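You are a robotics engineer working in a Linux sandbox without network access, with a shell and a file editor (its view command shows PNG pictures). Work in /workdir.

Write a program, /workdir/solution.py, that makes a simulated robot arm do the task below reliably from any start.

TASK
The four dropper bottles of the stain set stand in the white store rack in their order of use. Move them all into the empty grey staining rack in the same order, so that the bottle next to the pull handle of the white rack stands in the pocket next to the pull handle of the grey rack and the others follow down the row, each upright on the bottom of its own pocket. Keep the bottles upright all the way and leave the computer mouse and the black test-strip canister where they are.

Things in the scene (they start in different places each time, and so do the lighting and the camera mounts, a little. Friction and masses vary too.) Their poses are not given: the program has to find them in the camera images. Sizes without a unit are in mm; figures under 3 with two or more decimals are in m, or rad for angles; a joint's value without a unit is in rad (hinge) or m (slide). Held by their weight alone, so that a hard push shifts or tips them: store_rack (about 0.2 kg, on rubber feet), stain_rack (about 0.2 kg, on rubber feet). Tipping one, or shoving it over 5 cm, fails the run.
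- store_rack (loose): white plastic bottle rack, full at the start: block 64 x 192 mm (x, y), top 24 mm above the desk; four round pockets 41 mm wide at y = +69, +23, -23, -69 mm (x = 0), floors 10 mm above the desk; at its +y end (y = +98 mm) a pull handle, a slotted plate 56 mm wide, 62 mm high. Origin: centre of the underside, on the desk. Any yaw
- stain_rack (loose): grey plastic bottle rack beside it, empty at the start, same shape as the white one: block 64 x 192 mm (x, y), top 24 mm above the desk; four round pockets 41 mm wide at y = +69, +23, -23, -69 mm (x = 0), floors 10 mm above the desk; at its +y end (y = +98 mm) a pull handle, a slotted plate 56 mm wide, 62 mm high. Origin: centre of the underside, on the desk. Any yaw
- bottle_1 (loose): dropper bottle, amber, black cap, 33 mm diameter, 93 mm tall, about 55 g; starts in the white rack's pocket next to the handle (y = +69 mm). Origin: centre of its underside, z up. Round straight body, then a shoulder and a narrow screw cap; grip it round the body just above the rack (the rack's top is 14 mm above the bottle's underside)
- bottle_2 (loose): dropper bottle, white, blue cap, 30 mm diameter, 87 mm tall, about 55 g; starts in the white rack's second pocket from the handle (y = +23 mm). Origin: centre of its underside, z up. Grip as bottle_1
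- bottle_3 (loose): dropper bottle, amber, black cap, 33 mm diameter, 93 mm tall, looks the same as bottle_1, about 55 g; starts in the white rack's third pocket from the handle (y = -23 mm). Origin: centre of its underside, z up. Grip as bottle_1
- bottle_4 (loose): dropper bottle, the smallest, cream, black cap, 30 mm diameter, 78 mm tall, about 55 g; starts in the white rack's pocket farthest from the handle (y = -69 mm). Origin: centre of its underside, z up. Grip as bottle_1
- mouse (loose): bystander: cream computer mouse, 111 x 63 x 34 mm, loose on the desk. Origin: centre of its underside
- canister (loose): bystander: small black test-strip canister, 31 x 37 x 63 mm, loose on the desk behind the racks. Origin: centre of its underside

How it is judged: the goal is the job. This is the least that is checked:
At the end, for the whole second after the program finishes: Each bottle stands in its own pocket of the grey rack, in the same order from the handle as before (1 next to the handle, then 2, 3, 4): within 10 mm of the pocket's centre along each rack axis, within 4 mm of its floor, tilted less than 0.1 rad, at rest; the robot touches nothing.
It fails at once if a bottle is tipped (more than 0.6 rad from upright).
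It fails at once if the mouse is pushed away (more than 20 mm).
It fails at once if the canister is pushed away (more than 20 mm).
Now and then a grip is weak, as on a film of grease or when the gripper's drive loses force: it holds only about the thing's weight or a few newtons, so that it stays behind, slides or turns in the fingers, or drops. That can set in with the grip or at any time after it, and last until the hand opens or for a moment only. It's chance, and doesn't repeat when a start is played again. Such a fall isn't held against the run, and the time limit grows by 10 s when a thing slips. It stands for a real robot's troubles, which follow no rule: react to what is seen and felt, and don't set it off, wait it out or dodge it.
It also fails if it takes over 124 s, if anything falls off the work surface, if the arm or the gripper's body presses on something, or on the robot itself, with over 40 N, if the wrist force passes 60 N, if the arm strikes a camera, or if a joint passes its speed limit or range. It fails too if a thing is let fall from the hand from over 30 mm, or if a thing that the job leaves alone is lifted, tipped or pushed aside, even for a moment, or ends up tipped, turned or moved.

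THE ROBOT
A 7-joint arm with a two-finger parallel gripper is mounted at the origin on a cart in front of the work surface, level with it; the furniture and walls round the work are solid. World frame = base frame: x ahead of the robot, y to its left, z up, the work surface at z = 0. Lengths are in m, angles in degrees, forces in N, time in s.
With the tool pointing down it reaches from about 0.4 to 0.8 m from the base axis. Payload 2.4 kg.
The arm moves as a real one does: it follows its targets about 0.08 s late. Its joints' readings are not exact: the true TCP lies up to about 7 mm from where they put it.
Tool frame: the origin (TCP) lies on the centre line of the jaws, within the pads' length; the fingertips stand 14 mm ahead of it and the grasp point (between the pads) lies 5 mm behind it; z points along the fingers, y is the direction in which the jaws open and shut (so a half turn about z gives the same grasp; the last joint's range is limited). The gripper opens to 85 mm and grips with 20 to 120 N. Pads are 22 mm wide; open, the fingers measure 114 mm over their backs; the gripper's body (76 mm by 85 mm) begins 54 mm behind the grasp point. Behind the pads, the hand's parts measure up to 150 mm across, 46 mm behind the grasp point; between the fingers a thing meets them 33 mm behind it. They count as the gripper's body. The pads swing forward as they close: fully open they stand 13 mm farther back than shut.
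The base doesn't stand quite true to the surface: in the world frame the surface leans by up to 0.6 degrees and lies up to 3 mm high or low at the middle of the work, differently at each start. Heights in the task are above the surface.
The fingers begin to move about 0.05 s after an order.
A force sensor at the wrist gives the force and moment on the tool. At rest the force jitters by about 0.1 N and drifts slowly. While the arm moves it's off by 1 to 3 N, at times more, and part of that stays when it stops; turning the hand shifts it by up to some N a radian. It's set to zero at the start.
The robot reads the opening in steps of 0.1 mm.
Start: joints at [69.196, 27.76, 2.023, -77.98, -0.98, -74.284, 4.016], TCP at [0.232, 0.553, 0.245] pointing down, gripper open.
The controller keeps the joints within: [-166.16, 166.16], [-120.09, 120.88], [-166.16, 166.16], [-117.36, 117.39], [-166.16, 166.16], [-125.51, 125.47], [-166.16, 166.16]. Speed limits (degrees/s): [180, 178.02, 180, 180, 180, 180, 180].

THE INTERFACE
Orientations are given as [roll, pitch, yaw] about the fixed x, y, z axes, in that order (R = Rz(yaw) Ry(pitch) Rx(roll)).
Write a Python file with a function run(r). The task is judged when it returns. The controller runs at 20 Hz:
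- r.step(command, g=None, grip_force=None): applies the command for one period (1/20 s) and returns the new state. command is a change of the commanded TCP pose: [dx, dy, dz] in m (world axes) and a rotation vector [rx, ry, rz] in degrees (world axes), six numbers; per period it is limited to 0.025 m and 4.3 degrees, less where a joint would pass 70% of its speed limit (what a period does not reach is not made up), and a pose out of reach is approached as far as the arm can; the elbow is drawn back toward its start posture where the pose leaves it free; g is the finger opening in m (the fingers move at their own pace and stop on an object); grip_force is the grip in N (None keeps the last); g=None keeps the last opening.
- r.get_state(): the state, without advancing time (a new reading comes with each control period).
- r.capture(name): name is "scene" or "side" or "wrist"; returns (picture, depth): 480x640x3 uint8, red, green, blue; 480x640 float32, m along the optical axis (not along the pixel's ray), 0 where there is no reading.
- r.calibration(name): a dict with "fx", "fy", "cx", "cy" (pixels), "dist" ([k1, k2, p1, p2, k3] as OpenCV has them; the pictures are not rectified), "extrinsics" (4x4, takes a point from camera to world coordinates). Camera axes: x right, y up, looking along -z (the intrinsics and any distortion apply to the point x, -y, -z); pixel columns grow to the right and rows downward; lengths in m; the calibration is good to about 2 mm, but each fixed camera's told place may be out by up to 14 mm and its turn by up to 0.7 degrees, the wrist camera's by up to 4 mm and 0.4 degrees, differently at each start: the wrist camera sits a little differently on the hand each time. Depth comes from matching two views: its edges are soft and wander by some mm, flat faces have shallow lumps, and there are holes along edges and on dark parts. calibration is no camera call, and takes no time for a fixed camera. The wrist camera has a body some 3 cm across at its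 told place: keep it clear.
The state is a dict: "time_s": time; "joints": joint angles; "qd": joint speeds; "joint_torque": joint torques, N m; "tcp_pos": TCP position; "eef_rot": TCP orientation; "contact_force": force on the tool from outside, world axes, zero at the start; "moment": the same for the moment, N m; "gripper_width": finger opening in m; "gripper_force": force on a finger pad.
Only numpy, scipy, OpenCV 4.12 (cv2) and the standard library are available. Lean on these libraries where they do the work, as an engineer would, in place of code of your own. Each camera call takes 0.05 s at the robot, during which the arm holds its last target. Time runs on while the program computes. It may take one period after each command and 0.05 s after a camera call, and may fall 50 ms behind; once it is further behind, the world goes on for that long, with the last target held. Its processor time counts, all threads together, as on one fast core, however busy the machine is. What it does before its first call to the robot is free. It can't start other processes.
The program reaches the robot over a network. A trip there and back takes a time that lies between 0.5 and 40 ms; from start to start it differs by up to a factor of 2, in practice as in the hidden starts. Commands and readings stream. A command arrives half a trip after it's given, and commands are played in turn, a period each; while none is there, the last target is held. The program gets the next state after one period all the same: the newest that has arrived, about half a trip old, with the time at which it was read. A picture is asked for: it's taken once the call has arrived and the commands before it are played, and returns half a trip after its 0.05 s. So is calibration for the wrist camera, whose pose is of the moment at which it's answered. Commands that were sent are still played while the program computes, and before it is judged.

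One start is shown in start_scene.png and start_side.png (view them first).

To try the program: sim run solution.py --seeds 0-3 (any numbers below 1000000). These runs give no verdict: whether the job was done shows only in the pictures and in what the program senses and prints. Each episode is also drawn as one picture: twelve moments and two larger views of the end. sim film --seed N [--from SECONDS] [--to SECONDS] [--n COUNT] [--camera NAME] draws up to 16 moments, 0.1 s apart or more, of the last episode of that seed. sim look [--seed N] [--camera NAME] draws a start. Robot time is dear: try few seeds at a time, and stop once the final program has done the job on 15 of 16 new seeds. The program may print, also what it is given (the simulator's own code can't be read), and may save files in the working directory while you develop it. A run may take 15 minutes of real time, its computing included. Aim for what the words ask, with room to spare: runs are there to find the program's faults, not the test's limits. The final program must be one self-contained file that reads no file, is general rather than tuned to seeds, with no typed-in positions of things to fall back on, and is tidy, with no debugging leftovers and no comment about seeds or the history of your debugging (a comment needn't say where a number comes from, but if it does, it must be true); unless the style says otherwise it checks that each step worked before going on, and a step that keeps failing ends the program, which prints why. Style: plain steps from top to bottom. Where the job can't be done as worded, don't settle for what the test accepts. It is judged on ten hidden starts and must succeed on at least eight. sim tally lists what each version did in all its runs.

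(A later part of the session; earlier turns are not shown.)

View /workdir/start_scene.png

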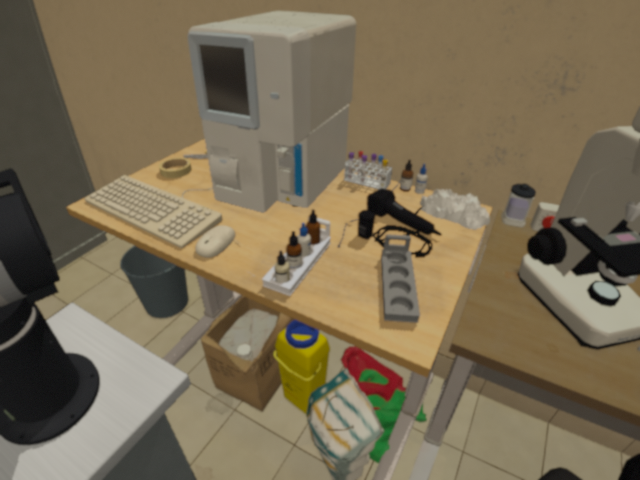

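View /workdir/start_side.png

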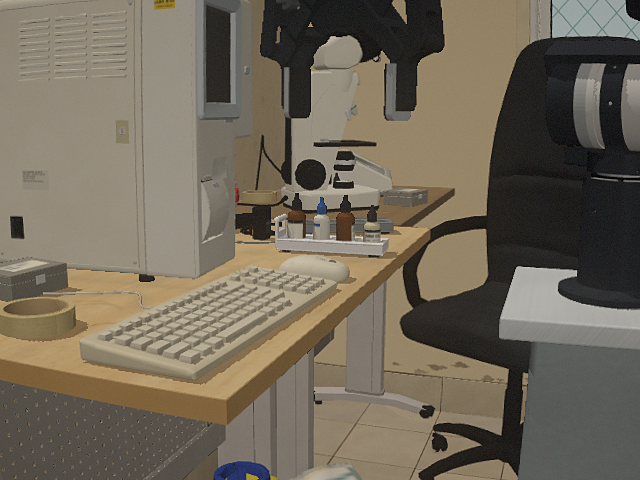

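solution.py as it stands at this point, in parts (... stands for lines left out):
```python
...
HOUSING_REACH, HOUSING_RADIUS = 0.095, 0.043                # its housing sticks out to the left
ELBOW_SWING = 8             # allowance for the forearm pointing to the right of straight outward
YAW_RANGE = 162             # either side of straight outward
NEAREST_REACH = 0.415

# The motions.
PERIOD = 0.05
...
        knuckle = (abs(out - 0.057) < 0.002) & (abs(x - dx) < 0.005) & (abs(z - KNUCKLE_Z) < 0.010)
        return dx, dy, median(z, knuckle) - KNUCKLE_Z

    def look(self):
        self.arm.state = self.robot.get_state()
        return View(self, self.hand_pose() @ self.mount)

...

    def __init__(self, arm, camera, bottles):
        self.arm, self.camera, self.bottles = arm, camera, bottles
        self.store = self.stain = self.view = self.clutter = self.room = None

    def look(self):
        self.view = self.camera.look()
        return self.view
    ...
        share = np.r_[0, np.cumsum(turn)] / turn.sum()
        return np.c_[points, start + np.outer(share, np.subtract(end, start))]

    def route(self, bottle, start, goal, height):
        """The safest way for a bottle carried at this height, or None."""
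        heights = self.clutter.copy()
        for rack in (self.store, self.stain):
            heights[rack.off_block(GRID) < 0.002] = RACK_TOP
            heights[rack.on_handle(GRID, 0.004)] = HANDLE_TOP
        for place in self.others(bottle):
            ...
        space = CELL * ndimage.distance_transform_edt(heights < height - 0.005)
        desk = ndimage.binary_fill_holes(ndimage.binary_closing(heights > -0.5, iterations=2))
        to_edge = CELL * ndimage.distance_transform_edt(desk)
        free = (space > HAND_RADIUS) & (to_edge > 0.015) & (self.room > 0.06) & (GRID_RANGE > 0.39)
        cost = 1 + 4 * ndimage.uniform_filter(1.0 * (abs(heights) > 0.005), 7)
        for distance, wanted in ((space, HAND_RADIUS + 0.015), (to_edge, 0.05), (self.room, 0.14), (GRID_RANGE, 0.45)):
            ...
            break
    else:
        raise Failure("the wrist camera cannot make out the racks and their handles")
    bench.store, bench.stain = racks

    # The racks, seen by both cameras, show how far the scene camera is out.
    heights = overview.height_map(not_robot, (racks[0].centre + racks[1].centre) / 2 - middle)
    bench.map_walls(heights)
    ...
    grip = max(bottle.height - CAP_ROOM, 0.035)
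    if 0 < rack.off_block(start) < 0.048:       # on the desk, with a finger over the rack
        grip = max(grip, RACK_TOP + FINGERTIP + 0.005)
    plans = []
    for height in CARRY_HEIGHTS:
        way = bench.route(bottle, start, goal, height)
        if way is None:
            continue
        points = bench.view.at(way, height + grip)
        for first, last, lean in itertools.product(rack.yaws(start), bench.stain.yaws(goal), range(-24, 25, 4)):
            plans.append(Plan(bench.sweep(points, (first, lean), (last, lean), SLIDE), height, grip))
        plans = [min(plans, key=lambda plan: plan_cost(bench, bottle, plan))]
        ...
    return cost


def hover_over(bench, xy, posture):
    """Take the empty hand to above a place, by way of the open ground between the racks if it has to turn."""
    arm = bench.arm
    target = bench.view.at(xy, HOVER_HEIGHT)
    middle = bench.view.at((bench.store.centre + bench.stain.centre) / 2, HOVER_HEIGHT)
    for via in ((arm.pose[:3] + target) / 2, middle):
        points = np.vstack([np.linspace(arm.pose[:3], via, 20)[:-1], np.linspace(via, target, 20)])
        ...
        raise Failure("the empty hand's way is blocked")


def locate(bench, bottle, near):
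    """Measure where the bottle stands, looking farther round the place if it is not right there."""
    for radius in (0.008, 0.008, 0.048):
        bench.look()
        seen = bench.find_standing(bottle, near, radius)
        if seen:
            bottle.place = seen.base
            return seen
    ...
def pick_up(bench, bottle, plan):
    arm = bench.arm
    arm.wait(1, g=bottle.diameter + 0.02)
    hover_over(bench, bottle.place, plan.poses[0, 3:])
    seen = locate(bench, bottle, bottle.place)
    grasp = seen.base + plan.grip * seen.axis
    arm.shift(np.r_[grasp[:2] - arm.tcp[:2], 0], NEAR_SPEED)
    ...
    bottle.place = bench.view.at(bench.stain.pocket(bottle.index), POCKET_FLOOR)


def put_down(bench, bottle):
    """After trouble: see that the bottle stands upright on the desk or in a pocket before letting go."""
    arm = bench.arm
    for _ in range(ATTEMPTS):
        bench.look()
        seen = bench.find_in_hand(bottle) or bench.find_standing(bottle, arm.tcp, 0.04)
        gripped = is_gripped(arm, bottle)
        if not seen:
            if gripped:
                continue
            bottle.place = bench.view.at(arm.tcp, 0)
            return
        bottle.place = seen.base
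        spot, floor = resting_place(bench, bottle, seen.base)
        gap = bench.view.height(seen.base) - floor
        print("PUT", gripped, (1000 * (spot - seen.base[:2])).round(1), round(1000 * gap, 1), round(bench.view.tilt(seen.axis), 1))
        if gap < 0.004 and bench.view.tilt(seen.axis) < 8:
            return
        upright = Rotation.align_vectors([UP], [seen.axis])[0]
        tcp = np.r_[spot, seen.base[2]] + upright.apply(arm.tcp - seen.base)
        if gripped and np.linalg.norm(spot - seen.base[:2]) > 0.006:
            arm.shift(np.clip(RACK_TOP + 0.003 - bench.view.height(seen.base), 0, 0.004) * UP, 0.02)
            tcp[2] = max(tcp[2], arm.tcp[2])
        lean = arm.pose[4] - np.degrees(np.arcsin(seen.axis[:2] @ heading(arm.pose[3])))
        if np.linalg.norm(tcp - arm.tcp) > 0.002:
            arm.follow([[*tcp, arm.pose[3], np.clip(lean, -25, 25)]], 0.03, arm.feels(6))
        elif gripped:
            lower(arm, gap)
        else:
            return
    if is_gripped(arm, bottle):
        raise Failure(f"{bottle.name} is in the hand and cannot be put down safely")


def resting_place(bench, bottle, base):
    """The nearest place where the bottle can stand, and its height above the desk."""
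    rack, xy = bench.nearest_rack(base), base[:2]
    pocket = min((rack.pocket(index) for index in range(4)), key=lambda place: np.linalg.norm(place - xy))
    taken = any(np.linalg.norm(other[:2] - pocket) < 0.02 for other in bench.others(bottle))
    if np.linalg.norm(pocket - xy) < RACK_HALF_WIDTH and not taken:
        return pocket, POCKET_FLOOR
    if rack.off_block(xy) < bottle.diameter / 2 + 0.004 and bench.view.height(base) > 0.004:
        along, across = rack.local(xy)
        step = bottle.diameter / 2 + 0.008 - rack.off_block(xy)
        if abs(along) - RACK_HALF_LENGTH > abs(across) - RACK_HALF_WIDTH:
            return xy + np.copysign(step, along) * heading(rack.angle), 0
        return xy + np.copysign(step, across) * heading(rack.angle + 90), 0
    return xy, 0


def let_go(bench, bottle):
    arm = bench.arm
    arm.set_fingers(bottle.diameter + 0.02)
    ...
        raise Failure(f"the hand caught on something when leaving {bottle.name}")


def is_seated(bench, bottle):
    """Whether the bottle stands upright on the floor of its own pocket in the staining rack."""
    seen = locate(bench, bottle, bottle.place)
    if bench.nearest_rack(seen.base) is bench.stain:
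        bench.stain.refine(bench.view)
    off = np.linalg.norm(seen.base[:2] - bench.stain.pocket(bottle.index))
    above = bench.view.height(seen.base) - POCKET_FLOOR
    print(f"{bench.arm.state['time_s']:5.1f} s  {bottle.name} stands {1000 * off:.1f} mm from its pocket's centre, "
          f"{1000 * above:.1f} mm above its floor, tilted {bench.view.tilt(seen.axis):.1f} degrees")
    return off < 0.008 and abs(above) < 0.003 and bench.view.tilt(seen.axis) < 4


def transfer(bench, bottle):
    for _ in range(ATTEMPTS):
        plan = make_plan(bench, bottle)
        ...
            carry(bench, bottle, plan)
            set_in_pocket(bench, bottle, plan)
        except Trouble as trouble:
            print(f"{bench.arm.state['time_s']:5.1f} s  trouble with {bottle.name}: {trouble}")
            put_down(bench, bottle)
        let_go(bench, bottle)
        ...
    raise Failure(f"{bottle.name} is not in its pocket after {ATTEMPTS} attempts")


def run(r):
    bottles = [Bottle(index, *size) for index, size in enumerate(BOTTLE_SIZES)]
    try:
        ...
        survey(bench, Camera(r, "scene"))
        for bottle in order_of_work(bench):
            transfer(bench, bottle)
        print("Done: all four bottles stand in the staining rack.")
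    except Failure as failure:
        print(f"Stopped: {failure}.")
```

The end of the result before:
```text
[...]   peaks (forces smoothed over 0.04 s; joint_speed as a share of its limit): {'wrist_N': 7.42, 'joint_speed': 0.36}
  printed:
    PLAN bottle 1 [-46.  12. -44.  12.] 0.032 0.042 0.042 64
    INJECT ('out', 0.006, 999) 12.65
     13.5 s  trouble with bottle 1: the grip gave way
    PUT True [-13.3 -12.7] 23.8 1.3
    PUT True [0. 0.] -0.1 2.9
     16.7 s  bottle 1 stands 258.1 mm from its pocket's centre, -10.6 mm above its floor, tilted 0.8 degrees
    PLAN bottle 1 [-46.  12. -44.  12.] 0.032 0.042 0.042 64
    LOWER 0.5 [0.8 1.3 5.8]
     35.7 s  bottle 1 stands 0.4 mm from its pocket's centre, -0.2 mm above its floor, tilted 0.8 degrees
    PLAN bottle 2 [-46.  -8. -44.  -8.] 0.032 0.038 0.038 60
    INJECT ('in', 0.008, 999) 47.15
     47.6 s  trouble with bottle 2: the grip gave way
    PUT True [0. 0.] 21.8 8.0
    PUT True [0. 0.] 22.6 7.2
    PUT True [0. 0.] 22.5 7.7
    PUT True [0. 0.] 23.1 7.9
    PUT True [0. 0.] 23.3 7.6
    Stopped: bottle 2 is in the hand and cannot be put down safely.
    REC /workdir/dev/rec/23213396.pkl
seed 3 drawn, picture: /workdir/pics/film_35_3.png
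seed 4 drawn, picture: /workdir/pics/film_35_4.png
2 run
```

View /workdir/pics/part_1_1.png

View /workdir/pics/film_35_4.png

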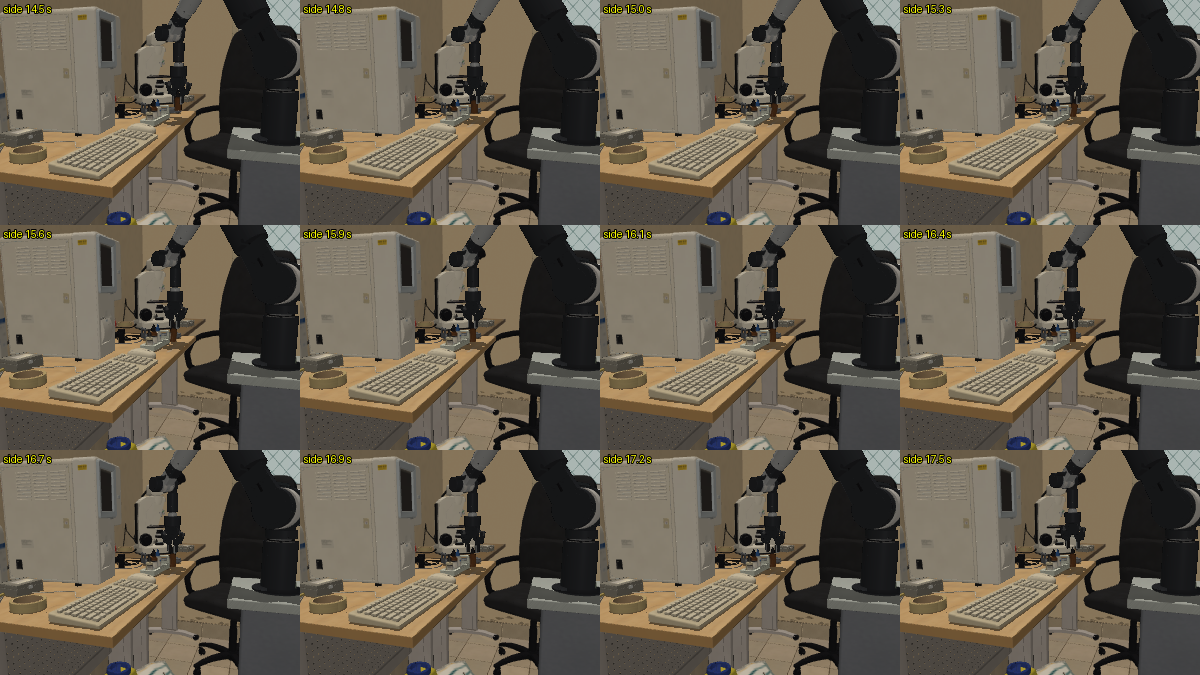

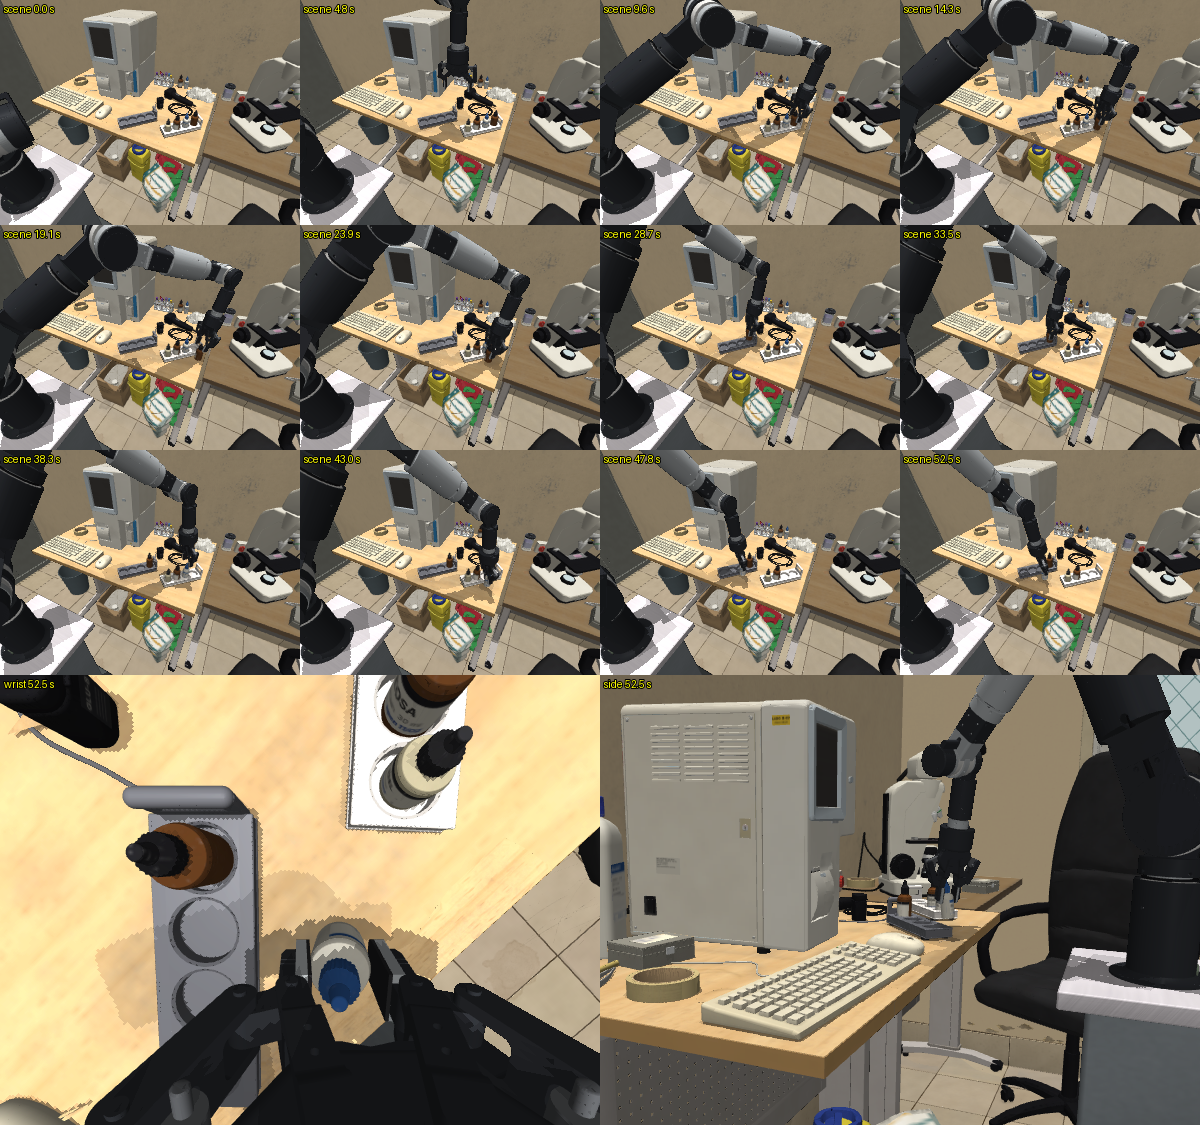

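```bash
cd /workdir; python3 - <<'E'
import re
s=open('solution.py').read()
def between(a,b,new):
    global s
    i=s.index(a);j=s.index(b,i);s=s[:i]+new+s[j:]
def rep(a,b):
    global s
    assert a in s,a
    s=s.replace(a,b)
s=''.join(l for l in s.splitlines(True) if not re.search(r'print\("[A-Z]{3,}"',l))
between("    def route(self","        free = (space",'''    def floor_plan(self, bottle):
        """The heights of all that stands round this bottle, and each cell's distance from the desk's edge."""
        heights = self.clutter.copy()
        for rack in (self.store, self.stain):
            heights[rack.off_block(GRID) < 0.002] = RACK_TOP
            heights[rack.on_handle(GRID, 0.004)] = HANDLE_TOP
        for place in self.others(bottle):
            heights[np.linalg.norm(GRID - place[:2], axis=-1) < 0.017] = TALLEST_TIP
        desk = ndimage.binary_fill_holes(ndimage.binary_closing(heights > -0.5, iterations=2))
        return heights, CELL * ndimage.distance_transform_edt(desk)

    def resting_place(self, bottle, base):
        """The nearest empty pocket or bare piece of desk for a bottle, and its height above the desk."""
        heights, to_edge = self.floor_plan(bottle)
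        roomy = CELL * ndimage.distance_transform_edt(heights < 0.04) > HAND_RADIUS - 0.005
        bare = np.minimum(CELL * ndimage.distance_transform_edt(heights < 0.006), to_edge) > bottle.diameter / 2 + 0.005
        places = [(xy, 0) for xy in GRID[bare & roomy & (np.linalg.norm(GRID - base[:2], axis=-1) < 0.08)]]
        if self.view.height(base) < POCKET_FLOOR / 2 or (bare & roomy)[cell_of(base)]:
            return base[:2], 0
        rack = self.nearest_rack(base)
        jaws_across = abs(heading(rack.angle) @ heading(self.arm.pose[3])) > 0.94
        for pocket in map(rack.pocket, range(len(POCKETS))):
            if heights[cell_of(pocket)] < TALLEST_TIP and (jaws_across or roomy[cell_of(pocket)]):
                places.append((pocket, POCKET_FLOOR))
        if not places:
            raise Failure(f"there is nowhere to put {bottle.name} down")
        return min(places, key=lambda place: np.linalg.norm(place[0] - base[:2]))

    def route(self, bottle, start, goal, height):
        """The safest way for a bottle carried at this height, or None."""
        heights, to_edge = self.floor_plan(bottle)
        space = CELL * ndimage.distance_transform_edt(heights < height - 0.005)
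''')
rep('''        places = [(xy, 0) for xy in GRID[bare & roomy & (np.linalg.norm(GRID - base[:2], axis=-1) < 0.08)]]
        if self.view.height(base) < POCKET_FLOOR / 2 or (bare & roomy)[cell_of(base)]:
            return base[:2], 0
''','''        if self.view.height(base) < POCKET_FLOOR / 2 or (bare & roomy)[cell_of(base)]:
            return base[:2], 0
        places = [(xy, 0) for xy in GRID[bare & roomy & (np.linalg.norm(GRID - base[:2], axis=-1) < 0.08)]]
''')
rep("heights[rack.off_block(GRID) < 0.002] = RACK_TOP","heights[rack.off_block(GRID) < 0.002] = RACK_TOP")
between("def put_down(","def let_go",'''def put_down(bench, bottle):
    """After trouble: see that the bottle stands upright on the desk or in a pocket before letting go."""
    arm = bench.arm
    for turn in range(2 * ATTEMPTS):
        view = bench.look()
        seen = bench.find_in_hand(bottle) or bench.find_standing(bottle, arm.tcp, 0.04)
        gripped = is_gripped(arm, bottle)
        if not seen:
            bottle.place = view.at(arm.tcp, 0)
            if gripped:
                continue
            return
        bottle.place = seen.base
        spot, floor = bench.resting_place(bottle, seen.base)
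        tilt, aside = view.tilt(seen.axis), spot - seen.base[:2]
        gap = view.height(seen.base) - bottle.diameter / 2 * np.sin(np.radians(tilt)) - floor
        if gap < 0.003 and (tilt < 8 or (turn >= ATTEMPTS and tilt < 15)):
            return
        if tilt > 8 and (gap < 0.003 or turn == 0):
            straighten(bench, seen)
        elif np.linalg.norm(aside) > 0.003:
            if gripped and np.linalg.norm(aside) > 0.006 and abs(view.height(seen.base) - RACK_TOP) < 0.003:
                arm.shift(0.003 * UP, 0.02)         # so as not to scrape the rack along
            arm.shift(np.r_[aside, 0], 0.03, arm.feels(6))
        elif gripped:
            lower(arm, gap)
        else:
            return
    if is_gripped(arm, bottle):
        raise Failure(f"{bottle.name} is in the hand and cannot be put down safely")


def straighten(bench, seen):
    """Swing the hand about the bottle's underside so that the bottle comes upright."""
    arm = bench.arm
    yaw, lean = arm.pose[3:]
    tcp = seen.base + Rotation.align_vectors([UP], [seen.axis])[0].apply(arm.tcp - seen.base)
    pitch = np.degrees(np.arcsin(seen.axis[:2] @ heading(yaw)))
    pose = np.r_[tcp, yaw, np.clip(lean - pitch, -MOST_LEAN, MOST_LEAN)]
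    if bench.clearance(pose[None]) < 0.01:
        pose[4] = lean
    arm.follow([pose], 0.03, arm.feels(6))


''')
rep("range(-24, 25, 4)","leans")
rep("    plans = []\n","    leans = range(-MOST_LEAN, MOST_LEAN + 1, 4)\n    plans = []\n")
rep("NEAREST_REACH = 0.415\n","MOST_LEAN = 24\nNEAREST_REACH = 0.415       # of the wrist, from the base's axis\n")
rep("self.store = self.stain = self.view = self.clutter = self.room = None","self.store = self.stain = self.view = self.clutter = self.room = self.lookout = None")
rep('''    bench.store, bench.stain = racks
''','''    bench.store, bench.stain = racks
    bench.lookout = swing[-1]
''')
rep('''def hover_over(bench, xy, posture):
    """Take the empty hand to above a place, by way of the open ground between the racks if it has to turn."""
    arm = bench.arm
    target = bench.view.at(xy, HOVER_HEIGHT)
''','''def travel(bench, target, posture):
    """Move the empty hand above the bottles, by way of the open ground between the racks if need be."""
    arm = bench.arm
''')
rep("hover_over(bench, bottle.place, plan.poses[0, 3:])","travel(bench, bench.view.at(bottle.place, HOVER_HEIGHT), plan.poses[0, 3:])")
between("def is_seated(","def transfer",'''def is_seated(bench, bottle):
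    """Whether the bottle stands upright on the floor of its own pocket in the staining rack."""
    seen = locate(bench, bottle)
    if bench.nearest_rack(seen.base) is bench.stain:
        bench.stain.refine(bench.view)
    off = np.linalg.norm(seen.base[:2] - bench.stain.pocket(bottle.index))
    above, tilt = bench.view.height(seen.base) - POCKET_FLOOR, bench.view.tilt(seen.axis)
    bench.say(f"{bottle.name} stands {1000 * off:.1f} mm from its pocket's centre, "
              f"{1000 * above:.1f} mm above its floor, tilted {tilt:.1f} degrees")
    return off < 0.008 and abs(above) < 0.003 and tilt < 5


''')
rep("def locate(bench, bottle, near):","def locate(bench, bottle):")
rep("bench.find_standing(bottle, near, radius)\n        if seen:","bench.find_standing(bottle, bottle.place, radius)\n        if seen:")
rep("locate(bench, bottle, bottle.place)","locate(bench, bottle)")
rep('''            print(f"{bench.arm.state['time_s']:5.1f} s  trouble with {bottle.name}: {trouble}")''','''            bench.say(f"trouble with {bottle.name}: {trouble}")''')
rep('''    def look(self):
        self.view =''','''    def say(self, text):
        print(f"{self.arm.state['time_s']:5.1f} s  {text}")

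    def look(self):
        self.view =''')
rep('''def run(r):''','''def check_all(bench):
    """Back off, look at the whole row, and seat again any bottle that has been disturbed."""
    travel(bench, bench.lookout[:3], bench.lookout[3:])
    for bottle in [bottle for bottle in bench.bottles if not is_seated(bench, bottle)]:
        transfer(bench, bottle)


def run(r):''')
rep('''        print("Done''','''        check_all(bench)
        print("Done''')
open('solution.py','w').write(s)
E
cat solution.py
```

```text
"""Move the four dropper bottles from the white store rack to the grey staining rack.

The scene camera finds the racks and the tall things round them. The wrist camera,
calibrated against the fingers, does the fine measuring. Each bottle is gripped from
above round its body, carried low so that a slip leaves it standing, and set down by feel.

Lengths are in m, angles in degrees. A hand pose is [x, y, z, yaw, lean]: the TCP, the
heading of the hand's camera side, and how far the hand leans toward that side.
"""
import itertools
from collections import namedtuple

import cv2
import numpy as np
from scipy import ndimage
from scipy.optimize import least_squares
from scipy.sparse import csgraph, csr_matrix
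from scipy.spatial.transform import Rotation
from scipy.special import expit

# The racks, heights above the desk.
RACK_HALF_LENGTH, RACK_HALF_WIDTH = 0.096, 0.032
RACK_TOP, POCKET_FLOOR = 0.024, 0.010
POCKETS = np.array([0.069, 0.023, -0.023, -0.069])
POCKET_RADIUS = 0.0205
HANDLE_AT, HANDLE_HALF_WIDTH, HANDLE_TOP = 0.098, 0.028, 0.062

# The bottles in their order: diameter and height.
BOTTLE_SIZES = ((0.033, 0.093), (0.030, 0.087), (0.033, 0.093), (0.030, 0.078))
TALLEST_TIP = POCKET_FLOOR + 0.093

# The hand and the wrist.
PAD_EDGE_X = 0.011          # tool x of the pads' edge on the camera side
KNUCKLE_Z = -0.053          # tool z of the open fingers' knuckles, 57 mm from the centre line
FINGERTIP = 0.014
CAP_ROOM = 0.051            # how far behind the TCP a bottle's tip may reach
HAND_BALLS = np.array([[0.076, -0.020, -0.129, 0.024],      # tool x, y, z, radius: camera,
                       [0.0, 0.050, -0.075, 0.024],         # finger links,
                       [0.0, -0.050, -0.075, 0.024],
                       [0.0, 0.0, -0.120, 0.045]])          # body
WRIST_BACK = 0.300          # the sixth joint lies this far behind the TCP,
HOUSING_REACH, HOUSING_RADIUS = 0.095, 0.043                # its housing sticks out to the left
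ELBOW_SWING = 8             # allowance for the forearm pointing to the right of straight outward
YAW_RANGE = 162             # either side of straight outward
MOST_LEAN = 24
NEAREST_REACH = 0.415       # of the wrist, from the base's axis

# The motions.
PERIOD = 0.05
SURVEY_HEIGHT, HOVER_HEIGHT = 0.24, 0.132
CARRY_HEIGHTS = (0.032, 0.072, 0.113)       # of the underside: over racks, handles, bottles
CHECK_EVERY = 0.15          # of a carry, the hold is looked at again
SLIDE = 8                   # points of a way that lead straight out of, or into, a pocket
HAND_RADIUS = 0.043         # of fingers and bottle, with a margin
TRAVEL_SPEED, CARRY_SPEED, NEAR_SPEED, TOUCH_SPEED = 0.30, 0.10, 0.06, 0.006
TURN_RATE = 70
GRIP_FORCE = 40
SQUEEZE = 0.006             # the fingers aim this far inside the body, so they cannot close on the cap
ATTEMPTS = 5

# The map: a grid over the arm's reach.
CELL = 0.005
GRID_ORIGIN, GRID_SHAPE = np.array([0.2, -0.8]), (140, 320)
GRID = GRID_ORIGIN + CELL * np.moveaxis(np.indices(GRID_SHAPE), 0, -1)
GRID_RANGE = np.linalg.norm(GRID, axis=-1)
UP = np.array([0.0, 0.0, 1.0])

Sighting = namedtuple("Sighting", "base axis")      # a bottle's underside and its direction
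Plan = namedtuple("Plan", "poses height grip")      # the carry, its height, the TCP's height on the bottle


class Failure(Exception):
    """The job cannot go on."""


class Trouble(Exception):
    """This attempt went wrong: put the bottle down and start it again."""


def heading(angle):
    return np.stack([np.cos(np.radians(angle)), np.sin(np.radians(angle))], axis=-1)


def bearing(vector):
    return np.degrees(np.arctan2(vector[..., 1], vector[..., 0]))


def hand_rotation(yaw, lean):
    angles = np.stack(np.broadcast_arrays(180.0, lean, yaw), axis=-1)
    return Rotation.from_euler("xyz", angles, degrees=True)


def cell_of(xy):
    index = np.rint((np.asarray(xy)[..., :2] - GRID_ORIGIN) / CELL).astype(int)
    return tuple(np.moveaxis(np.clip(index, 0, np.subtract(GRID_SHAPE, 1)), -1, 0))


# ---------------------------------------------------------------- the arm

class Arm:
    def __init__(self, robot):
        self.robot = robot
        self.state = robot.get_state()
        self.pose = np.array([0.0, 0.0, 0.0, self.state["eef_rot"][2], 0.0])
        self.settle()

    @property
    def tcp(self):
        return np.array(self.state["tcp_pos"])

    @property
    def rotation(self):
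        return Rotation.from_euler("xyz", self.state["eef_rot"], degrees=True)

    @property
    def force(self):
        return np.array(self.state["contact_force"])

    @property
    def width(self):
        return self.state["gripper_width"]

    def grip_is_weak(self):
        return self.state["gripper_force"] < GRIP_FORCE / 2

    def wait(self, periods, **gripper):
        for _ in range(periods):
            self.state = self.robot.step(np.zeros(6), **gripper)

    def settle(self):
        """Wait for rest, then count further motions from where the hand really is."""
        self.wait(3)
        for _ in range(10):
            before = self.tcp
            self.wait(1)
            if np.linalg.norm(self.tcp - before) < 0.0001:
                break
        self.pose[:3], self.aim = self.tcp, self.rotation

    def command(self, pose):
        aim = hand_rotation(*pose[3:])
        turn = (aim * self.aim.inv()).as_rotvec(degrees=True)
        self.state = self.robot.step(np.r_[pose[:3] - self.pose[:3], turn])
        self.pose, self.aim = np.array(pose), aim

    def follow(self, poses, speed, stop=lambda: False):
        """Go through the poses. Returns False if stop() cut the motion short."""
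        poses = np.vstack([self.pose, poses])
        steps = np.diff(poses, axis=0)
        times = np.r_[0, np.cumsum(np.max([np.linalg.norm(steps[:, :3], axis=1) / speed,
                                           np.linalg.norm(steps[:, 3:], axis=1) / TURN_RATE], axis=0))]
        ramp = np.hanning(5 + int(25 * speed))[1:-1]
        pace = np.convolve(np.ones(int(times[-1] / PERIOD) + 1), ramp)
        for time in times[-1] * np.cumsum(pace) / pace.sum():
            self.command(np.array([np.interp(time, times, column) for column in poses.T]))
            if stop():
                self.command(np.r_[self.tcp, self.pose[3:]])
                self.settle()
                return False
        self.settle()
        if np.linalg.norm(self.tcp - poses[-1, :3]) > 0.01:
            raise Failure(f"the arm did not get to {poses[-1].round(3)}")
        return True

    def shift(self, offset, speed, stop=lambda: False):
        return self.follow([self.pose + np.r_[offset, 0, 0]], speed, stop)

    def feels(self, newtons):
        """A stop condition: the force on the tool differs from the recent past by this much."""
        usual = self.force

        def felt():
            nonlocal usual
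            change = self.force - usual
            usual = usual + 0.03 * change
            return np.linalg.norm(change) > newtons
        return felt

    def set_fingers(self, opening):
        self.wait(3, g=opening, grip_force=GRIP_FORCE)
        for _ in range(30):
            before = self.width
            self.wait(2)
            if abs(self.width - before) < 0.0002:
                break


# ---------------------------------------------------------------- the cameras

class Camera:
    def __init__(self, robot, name):
        self.robot, self.name = robot, name
        told = robot.calibration(name)
        self.told_pose = np.array(told["extrinsics"])
        matrix = np.array([[told["fx"], 0, told["cx"]], [0, told["fy"], told["cy"]], [0, 0, 1]])
        pixels = np.dstack(np.meshgrid(np.arange(640), np.arange(480))).astype(np.float32)
        rays = cv2.undistortPoints(pixels.reshape(-1, 1, 2), matrix, np.array(told["dist"]))
        self.rays = np.dstack([rays.reshape(480, 640, 2), np.ones((480, 640))]).astype(np.float32)
        self.rays[..., 1:] *= -1

    def points(self, pose):
        """Each pixel's point, whether it has a reading, and whether it lies off the soft edges."""
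        depth = self.robot.capture(self.name)[1]
        seen = depth > 0
        filled = np.where(seen, depth, cv2.medianBlur(depth, 5))
        jump = cv2.morphologyEx(filled, cv2.MORPH_GRADIENT, np.ones((3, 3), np.uint8))
        return cv2.transform(self.rays * depth[..., None], pose[:3]), seen, seen & (jump < 0.04 * depth)


class WristCamera(Camera):
    """Its true place on the hand is measured from what it sees of the open fingers."""

    def __init__(self, arm):
        super().__init__(arm.robot, "wrist")
        self.arm = arm
        self.mount = np.linalg.inv(self.hand_pose()) @ self.told_pose
        errors = [self.mount_error() for _ in range(2)]
        self.mount[:3, 3] -= np.mean(errors, axis=0)

    def hand_pose(self):
        pose = np.eye(4)
        pose[:3, :3], pose[:3, 3] = self.arm.rotation.as_matrix(), self.arm.tcp
        return pose

    def mount_error(self):
        points, seen, _ = self.points(self.mount)
        x, y, z = points[seen & (points[..., 2] < 0)].T

        def median(values, chosen):
            if chosen.sum() < 30:
                raise Failure("the wrist camera does not see the fingers")
            return np.median(values[chosen])

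        pad, half = abs(z + 0.020) < 0.012, self.arm.width / 2
        dy = np.mean([median(y, pad & (abs(x) < 0.005) & (abs(y - side) < 0.007)) for side in (half, -half)])
        out = abs(y - dy)
        dx = median(x, pad & (abs(out - half - 0.0035) < 0.002)) - PAD_EDGE_X
        knuckle = (abs(out - 0.057) < 0.002) & (abs(x - dx) < 0.005) & (abs(z - KNUCKLE_Z) < 0.010)
        return dx, dy, median(z, knuckle) - KNUCKLE_Z

    def look(self):
        self.arm.state = self.robot.get_state()
        return View(self, self.hand_pose() @ self.mount)


class View:
    """One depth picture as points in the world, with the desk's plane fitted to it."""

    def __init__(self, camera, pose):
        self.eye = pose[:3, 3]
        self.points, self.seen, self.solid = camera.points(pose)
        sample = self.points[::4, ::4][self.solid[::4, ::4]].astype(float)
        reach = np.linalg.norm(sample[:, :2], axis=1)
        sample = sample[(abs(sample[:, 2]) < 0.04) & (reach > 0.35) & (reach < 0.85)]
        if len(sample) < 300:
            raise Failure(f"the {camera.name} camera does not see the desk")
        terms = np.c_[sample[:, :2], np.ones(len(sample))]
        self.plane = np.array([0, 0, np.percentile(sample[:, 2], 25)])
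        for band in (0.008, 0.005, 0.004, 0.003, 0.002):
            near = abs(sample[:, 2] - terms @ self.plane) < band
            self.plane = np.linalg.lstsq(terms[near], sample[near, 2], rcond=None)[0]
        self.heights = self.height(self.points)

    def height(self, point):
        a, b, c = map(float, self.plane)
        return point[..., 2] - (a * point[..., 0] + b * point[..., 1] + c)

    def tilt(self, axis):
        """The angle between a direction and the desk's upright."""
        normal = np.r_[-self.plane[:2], 1]
        return np.degrees(np.arctan2(np.linalg.norm(np.cross(axis, normal)), axis @ normal))

    def at(self, xy, height):
        """The world point (or points) this high above the desk."""
        xy = np.asarray(xy)[..., :2]
        return np.concatenate([xy, (xy @ self.plane[:2] + self.plane[2] + height)[..., None]], axis=-1)

    def height_map(self, chosen=True, shift=0.0):
        """The greatest height in each cell of the grid; -1 where nothing was seen."""
        chosen = chosen & self.solid & (self.heights > -0.015)
        heights = self.heights[chosen]
        feet = self.points[chosen][:, :2] + heights[:, None] * self.plane[:2] + shift
        inside = np.all((feet > GRID[0, 0]) & (feet < GRID[-1, -1]), axis=1)
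        result = np.full(GRID_SHAPE, -1, np.float32)
        np.maximum.at(result, cell_of(feet[inside]), heights[inside])
        return result


# ---------------------------------------------------------------- the racks

class Rack:
    def __init__(self, centre, angle):
        self.centre, self.angle = np.array(centre), angle      # angle: from centre to handle

    def local(self, xy):
        """Distances along the row (toward the handle) and across it."""
        offset = xy[..., :2] - self.centre
        return offset @ heading(self.angle), offset @ heading(self.angle + 90)

    def pocket(self, index):
        return self.centre + POCKETS[index] * heading(self.angle)

    def yaws(self, xy):
        """The hand's yaws at a point that set the jaws across the row."""
        yaws = self.angle + 180 * np.arange(-3, 3)
        return yaws[abs(yaws - bearing(xy)) < YAW_RANGE]

    def off_block(self, xy):
        along, across = self.local(xy)
        return np.maximum(abs(along) - RACK_HALF_LENGTH, abs(across) - RACK_HALF_WIDTH)

    def off_pockets(self, xy):
        along, across = self.local(xy)
        nearest = np.min([abs(along - place) for place in POCKETS], axis=0)
        return np.hypot(nearest, across) - POCKET_RADIUS

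    def off_top(self, xy):
        return np.maximum(self.off_block(xy), -self.off_pockets(xy))

    def on_handle(self, xy, margin):
        along, across = self.local(xy)
        return (abs(along - HANDLE_AT) < margin) & (abs(across) < HANDLE_HALF_WIDTH + 0.002)

    def refine(self, view, softness=(0.002, 0.0008)):
        """Fit the outline and the pockets: the rack stops a ray above half a pocket's depth or not."""
        level = (RACK_TOP + POCKET_FLOOR) / 2
        hidden = cv2.dilate((view.seen & (view.heights > RACK_TOP + 0.007)).astype(np.uint8), np.ones((7, 7)))
        chosen = (view.seen & (hidden == 0))[::2, ::2]
        points, heights = view.points[::2, ::2][chosen], view.heights[::2, ::2][chosen]
        eye = view.height(view.eye)
        slope = (points[:, :2] - view.eye[:2]) / (eye - heights)[:, None]
        upper, lower = (view.eye[:2] + slope * (eye - height) for height in (RACK_TOP, level))
        fit = np.r_[self.centre * 1000, self.angle]
        for soft in softness:
            rack = Rack(fit[:2] / 1000, fit[2])
            near = (abs(rack.off_top(upper)) < 0.003 + 3 * soft) & (rack.local(upper)[0] < RACK_HALF_LENGTH - 0.004)
            if near.sum() < 200:
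                return False
            rays, stopped = np.array([upper[near], lower[near]]), heights[near] > level

            def misfit(guess):
                outside = Rack(guess[:2] / 1000, guess[2]).off_top(rays).min(axis=0)
                return np.r_[expit(-outside / soft) - stopped, guess[2] - self.angle]
            result = least_squares(misfit, fit, ftol=1e-4, max_nfev=15)
            fit = result.x
        if np.mean(abs(result.fun[:-1]) > 0.5) > 0.15:
            return False
        self.centre, self.angle = fit[:2] / 1000, fit[2]
        return True


def find_racks(heights):
    """The full rack and the empty rack in a height map; either end may be the handle's."""
    layers = [((heights > low) & (heights < high)).astype(np.float32)
< truncated lines 355-563 >
...    for steps in range(int(reach / CELL) + 1):
                    cell = cell_of(xy + steps * CELL * heading(self.nearest_rack(xy).angle + turn))
                    if free[cell]:
                        links.append([[node, number[cell], 1 + 5 * steps]])
                    if free[cell] or space[cell] < 0.017:
                        break
        links = np.vstack(links)
        graph = csr_matrix((links[:, 2], links[:, :2].T.astype(int)), shape=(last + 1, last + 1))
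        before = csgraph.dijkstra(graph, directed=False, indices=first, return_predecessors=True)[1]
        if before[last] < 0:
            return None
        cells = [before[last]]
        while before[cells[-1]] != first:
            cells.append(before[cells[-1]])
        way = ndimage.gaussian_filter1d(GRID.reshape(-1, 2)[cells[::-1]], 1.5, axis=0, mode="nearest")
        return np.vstack([np.linspace(start, way[0], SLIDE), way, np.linspace(way[-1], goal, SLIDE)])


# ---------------------------------------------------------------- the steps

def survey(bench, scene):
    """Find the racks from afar, swing the hand over them, and measure them from there."""
    arm = bench.arm
    for _ in range(ATTEMPTS):
        overview = View(scene, scene.told_pose)
        along_arm = heading(bearing(arm.tcp) + 90).astype(np.float32)
        not_robot = abs(overview.points[..., :2] @ along_arm) > 0.2
        heights = overview.height_map(not_robot)
        rough = find_racks(heights)
        if rough:
            break
    else:
        raise Failure("the scene camera does not show the two racks")
    bench.map_walls(heights)

    middle = (rough[0].centre + rough[1].centre) / 2
    yaw = (bearing(rough[0].centre - rough[1].centre) - bearing(middle)) % 180 - 90 + bearing(middle)
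    lookout = middle - 0.035 * heading(yaw)
    share = np.linspace(0, 1, 40)
    reach = (0.4 + (np.linalg.norm(arm.tcp[:2]) - 0.4) * (1 - share) ** 6
             + (np.linalg.norm(lookout) - 0.4) * share ** 6)
    swing = np.linspace([*arm.pose[2:], bearing(arm.tcp)], [SURVEY_HEIGHT, yaw, 0, bearing(lookout)], len(share))
    swing = np.c_[reach[:, None] * heading(swing[:, 3]), swing[:, :3]]
    if bench.clearance(swing) < 0.02 or not arm.follow(swing, TRAVEL_SPEED, arm.feels(12)):
        raise Failure("the way to the racks is blocked")

    for _ in range(ATTEMPTS):
        view = bench.look()
        close = view.height_map(view.heights < 0.13)
        racks = find_racks(close)
        if racks and all(rack.refine(view, (0.004, 0.002, 0.0008)) and turn_to_handle(rack, view) for rack in racks):
            break
    else:
        raise Failure("the wrist camera cannot make out the racks and their handles")
    bench.store, bench.stain = racks
    bench.lookout = swing[-1]

    # The racks, seen by both cameras, show how far the scene camera is out.
    heights = overview.height_map(not_robot, (racks[0].centre + racks[1].centre) / 2 - middle)
    bench.map_walls(heights)
    bench.clutter = np.where(close > -0.5, close, heights)
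    for rack in racks:
        bench.clutter[rack.off_block(GRID) < 0.012] = 0
    for bottle in bench.bottles:
        bottle.place = view.at(bench.store.pocket(bottle.index), POCKET_FLOOR)


def order_of_work(bench):
    """End to end, so that the pocket nearest to the tall things has no neighbour when the hand is there."""
    def room(rack, index):
        return bench.room[cell_of(rack.pocket(index))]
    forward = min(room(bench.stain, 0), room(bench.store, 3)) < min(room(bench.stain, 3), room(bench.store, 0))
    return bench.bottles if forward else bench.bottles[::-1]


def make_plan(bench, bottle):
    """Choose the lowest way for the bottle, with yaws and a lean that keep hand and wrist clear along it."""
    start, goal = bottle.place[:2], bench.stain.pocket(bottle.index)
    rack = bench.nearest_rack(start)
    grip = max(bottle.height - CAP_ROOM, 0.035)
    if 0 < rack.off_block(start) < 0.048:       # on the desk, with a finger over the rack
        grip = max(grip, RACK_TOP + FINGERTIP + 0.005)
    leans = range(-MOST_LEAN, MOST_LEAN + 1, 4)
    plans = []
    for height in CARRY_HEIGHTS:
        way = bench.route(bottle, start, goal, height)
        if way is None:
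            continue
        points = bench.view.at(way, height + grip)
        for first, last, lean in itertools.product(rack.yaws(start), bench.stain.yaws(goal), leans):
            plans.append(Plan(bench.sweep(points, (first, lean), (last, lean), SLIDE), height, grip))
        plans = [min(plans, key=lambda plan: plan_cost(bench, bottle, plan))]
        if margin(bench, plans[0].poses) > 0.025:
            break
    if not plans or margin(bench, plans[0].poses) < 0.01:
        raise Failure(f"the hand has no room to move {bottle.name}")
    return plans[0]


def margin(bench, poses):
    """The clearance over these poses, or less where they come near the limits of the arm's reach."""
    wrist = poses[:, :2] + WRIST_BACK * np.sin(np.radians(poses[:, 4:])) * heading(poses[:, 3])
    reach = np.linalg.norm(wrist, axis=1).min() - NEAREST_REACH
    twist = YAW_RANGE - abs(poses[:, 3] - bearing(wrist)).max()
    return min(bench.clearance(poses), reach + 0.025, 0.002 * twist + 0.025)


def plan_cost(bench, bottle, plan):
    pick, place = plan.poses[[0, -1]]
    cost = 10000 * max(0.035 - margin(bench, plan.poses), 0) + 1000 * plan.height + 3 * abs(pick[4])
    cost += 0.2 * abs(place[3] - pick[3]) + 0.1 * abs(pick[3] - bench.arm.pose[3])
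    for pose, other in itertools.product((pick, place), bench.others(bottle)):
        if np.linalg.norm(other[:2] - pose[:2]) < 0.06:     # better not to look past a neighbour or lean over it
            side = np.sign((other[:2] - pose[:2]) @ heading(pose[3]))
            cost += 10 * (side > 0) + 40 * max(side * pose[4] - 8, 0)
    return cost


def travel(bench, target, posture):
    """Move the empty hand above the bottles, by way of the open ground between the racks if need be."""
    arm = bench.arm
    middle = bench.view.at((bench.store.centre + bench.stain.centre) / 2, HOVER_HEIGHT)
    for via in ((arm.pose[:3] + target) / 2, middle):
        points = np.vstack([np.linspace(arm.pose[:3], via, 20)[:-1], np.linspace(via, target, 20)])
        poses = bench.sweep(points, arm.pose[3:], posture)
        if bench.clearance(poses) > min(0.03, bench.clearance(poses[[0, -1]]) - 0.005):
            break
    if bench.clearance(poses) < 0.005 or not arm.follow(poses, TRAVEL_SPEED, arm.feels(12)):
        raise Failure("the empty hand's way is blocked")


def locate(bench, bottle):
    """Measure where the bottle stands, looking farther round the place if it is not right there."""
    for radius in (0.008, 0.008, 0.048):
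        bench.look()
        seen = bench.find_standing(bottle, bottle.place, radius)
        if seen:
            bottle.place = seen.base
            return seen
    raise Failure(f"{bottle.name} is not standing where it was left")


def is_gripped(arm, bottle):
    return arm.width > bottle.diameter - SQUEEZE + 0.0015


def pick_up(bench, bottle, plan):
    arm = bench.arm
    arm.wait(1, g=bottle.diameter + 0.02)
    travel(bench, bench.view.at(bottle.place, HOVER_HEIGHT), plan.poses[0, 3:])
    seen = locate(bench, bottle)
    grasp = seen.base + plan.grip * seen.axis
    arm.shift(np.r_[grasp[:2] - arm.tcp[:2], 0], NEAR_SPEED)
    if not (arm.shift(grasp + 0.012 * UP - arm.tcp, NEAR_SPEED, arm.feels(5))
            and arm.shift(grasp - arm.tcp, 0.02, arm.feels(4))):
        raise Trouble("the hand touched something on its way down")
    unloaded = arm.force[2]
    arm.set_fingers(bottle.diameter - SQUEEZE)
    if not is_gripped(arm, bottle) or arm.width > bottle.diameter + 0.002:
        raise Trouble(f"the fingers closed to {1000 * arm.width:.1f} mm")
    lift = (plan.height - bench.view.height(seen.base)) * UP
    if not arm.shift(lift, NEAR_SPEED, lambda: arm.force[2] < unloaded - 6):
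        raise Trouble("it caught on the way up")


def check_hold(bench, bottle, plan):
    """See that the bottle still hangs in the fingers as it was gripped."""
    for _ in range(2):
        bench.look()
        seen = bench.find_in_hand(bottle)
        if seen:
            break
    else:
        raise Trouble("it is not in the hand")
    slid = bench.arm.tcp[2] - seen.base[2] - plan.grip
    if slid > 0.004 or bench.view.tilt(seen.axis) > 4:
        raise Trouble(f"it slid {1000 * slid:.0f} mm and turned {bench.view.tilt(seen.axis):.0f} degrees in the fingers")
    return seen


def carry_along(bench, poses, speed):
    """Move the held bottle, stopping at once if the grip gives way or something is struck."""
    arm = bench.arm
    struck = arm.feels(6)
    if arm.grip_is_weak() or not arm.follow(poses, speed, lambda: struck() or arm.grip_is_weak()):
        raise Trouble("the grip gave way" if arm.grip_is_weak() else "it was jolted")


def carry(bench, bottle, plan):
    """Take the bottle to its pocket, checking the hold at intervals and before it crosses the rack's edge."""
    poses = plan.poses[1:]
    outside = np.flatnonzero(bench.stain.off_block(poses) > 0.024)
    over_desk, over_rack = np.split(poses, [outside[-1] + 1 if len(outside) else 1])
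    length = np.linalg.norm(np.diff(over_desk[:, :2], axis=0), axis=1).sum()
    for leg in (*np.array_split(over_desk, 1 + int(length / CHECK_EVERY)), over_rack):
        hang = bench.arm.tcp[2] - check_hold(bench, bottle, plan).base[2]
        carry_along(bench, np.c_[bench.view.at(leg, plan.height + hang), leg[:, 3:]], CARRY_SPEED)


def line_up(bench, bottle, plan):
    """Bring the bottle's underside over the middle of its pocket; both are seen in one picture."""
    for _ in range(ATTEMPTS):
        seen = check_hold(bench, bottle, plan)
        measured = bench.stain.refine(bench.view)
        error = bench.view.at(bench.stain.pocket(bottle.index), plan.height) - seen.base
        if measured and np.linalg.norm(error[:2]) < 0.0012:
            return seen
        carry_along(bench, [bench.arm.pose + np.r_[error, 0, 0]], NEAR_SPEED)
    raise Trouble("it could not be lined up with its pocket")


def lower(arm, distance):
    """Go down until the bottle is felt to stand. Returns False if that was too soon."""
    start = arm.tcp[2]
    if distance < 0.003 or arm.shift((0.0025 - distance) * UP, 0.02, arm.feels(3)):
        arm.shift((start - distance - 0.002 - arm.tcp[2]) * UP, TOUCH_SPEED, arm.feels(1.5))
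    return start - arm.tcp[2] > distance - 0.004


def set_in_pocket(bench, bottle, plan):
    seen = line_up(bench, bottle, plan)
    if not lower(bench.arm, bench.view.height(seen.base) - POCKET_FLOOR):
        bench.arm.shift(0.005 * UP, 0.02)
        raise Trouble("it met something above the pocket's floor")
    bottle.place = bench.view.at(bench.stain.pocket(bottle.index), POCKET_FLOOR)


def put_down(bench, bottle):
    """After trouble: see that the bottle stands upright on the desk or in a pocket before letting go."""
    arm = bench.arm
    for turn in range(2 * ATTEMPTS):
        view = bench.look()
        seen = bench.find_in_hand(bottle) or bench.find_standing(bottle, arm.tcp, 0.04)
        gripped = is_gripped(arm, bottle)
        if not seen:
            bottle.place = view.at(arm.tcp, 0)
            if gripped:
                continue
            return
        bottle.place = seen.base
        spot, floor = bench.resting_place(bottle, seen.base)
        tilt, aside = view.tilt(seen.axis), spot - seen.base[:2]
        gap = view.height(seen.base) - bottle.diameter / 2 * np.sin(np.radians(tilt)) - floor
        if gap < 0.003 and (tilt < 8 or (turn >= ATTEMPTS and tilt < 15)):
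            return
        if tilt > 8 and (gap < 0.003 or turn == 0):
            straighten(bench, seen)
        elif np.linalg.norm(aside) > 0.003:
            if gripped and np.linalg.norm(aside) > 0.006 and abs(view.height(seen.base) - RACK_TOP) < 0.003:
                arm.shift(0.003 * UP, 0.02)         # so as not to scrape the rack along
            arm.shift(np.r_[aside, 0], 0.03, arm.feels(6))
        elif gripped:
            lower(arm, gap)
        else:
            return
    if is_gripped(arm, bottle):
        raise Failure(f"{bottle.name} is in the hand and cannot be put down safely")


def straighten(bench, seen):
    """Swing the hand about the bottle's underside so that the bottle comes upright."""
    arm = bench.arm
    yaw, lean = arm.pose[3:]
    tcp = seen.base + Rotation.align_vectors([UP], [seen.axis])[0].apply(arm.tcp - seen.base)
    pitch = np.degrees(np.arcsin(seen.axis[:2] @ heading(yaw)))
    pose = np.r_[tcp, yaw, np.clip(lean - pitch, -MOST_LEAN, MOST_LEAN)]
    if bench.clearance(pose[None]) < 0.01:
        pose[4] = lean
    arm.follow([pose], 0.03, arm.feels(6))


def let_go(bench, bottle):
    arm = bench.arm
    arm.set_fingers(bottle.diameter + 0.02)
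    if not arm.shift((HOVER_HEIGHT - bench.view.height(arm.tcp)) * UP, CARRY_SPEED, arm.feels(8)):
        raise Failure(f"the hand caught on something when leaving {bottle.name}")


def is_seated(bench, bottle):
    """Whether the bottle stands upright on the floor of its own pocket in the staining rack."""
    seen = locate(bench, bottle)
    if bench.nearest_rack(seen.base) is bench.stain:
        bench.stain.refine(bench.view)
    off = np.linalg.norm(seen.base[:2] - bench.stain.pocket(bottle.index))
    above, tilt = bench.view.height(seen.base) - POCKET_FLOOR, bench.view.tilt(seen.axis)
    bench.say(f"{bottle.name} stands {1000 * off:.1f} mm from its pocket's centre, "
              f"{1000 * above:.1f} mm above its floor, tilted {tilt:.1f} degrees")
    return off < 0.008 and abs(above) < 0.003 and tilt < 5


def transfer(bench, bottle):
    for _ in range(ATTEMPTS):
        plan = make_plan(bench, bottle)
        try:
            pick_up(bench, bottle, plan)
            carry(bench, bottle, plan)
            set_in_pocket(bench, bottle, plan)
        except Trouble as trouble:
            bench.say(f"trouble with {bottle.name}: {trouble}")
            put_down(bench, bottle)
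        let_go(bench, bottle)
        if is_seated(bench, bottle):
            return
    raise Failure(f"{bottle.name} is not in its pocket after {ATTEMPTS} attempts")


def check_all(bench):
    """Back off, look at the whole row, and seat again any bottle that has been disturbed."""
    travel(bench, bench.lookout[:3], bench.lookout[3:])
    for bottle in [bottle for bottle in bench.bottles if not is_seated(bench, bottle)]:
        transfer(bench, bottle)


def run(r):
    bottles = [Bottle(index, *size) for index, size in enumerate(BOTTLE_SIZES)]
    try:
        arm = Arm(r)
        bench = Bench(arm, WristCamera(arm), bottles)
        survey(bench, Camera(r, "scene"))
        for bottle in order_of_work(bench):
            transfer(bench, bottle)
        check_all(bench)
        print("Done: all four bottles stand in the staining rack.")
    except Failure as failure:
        print(f"Stopped: {failure}.")
```

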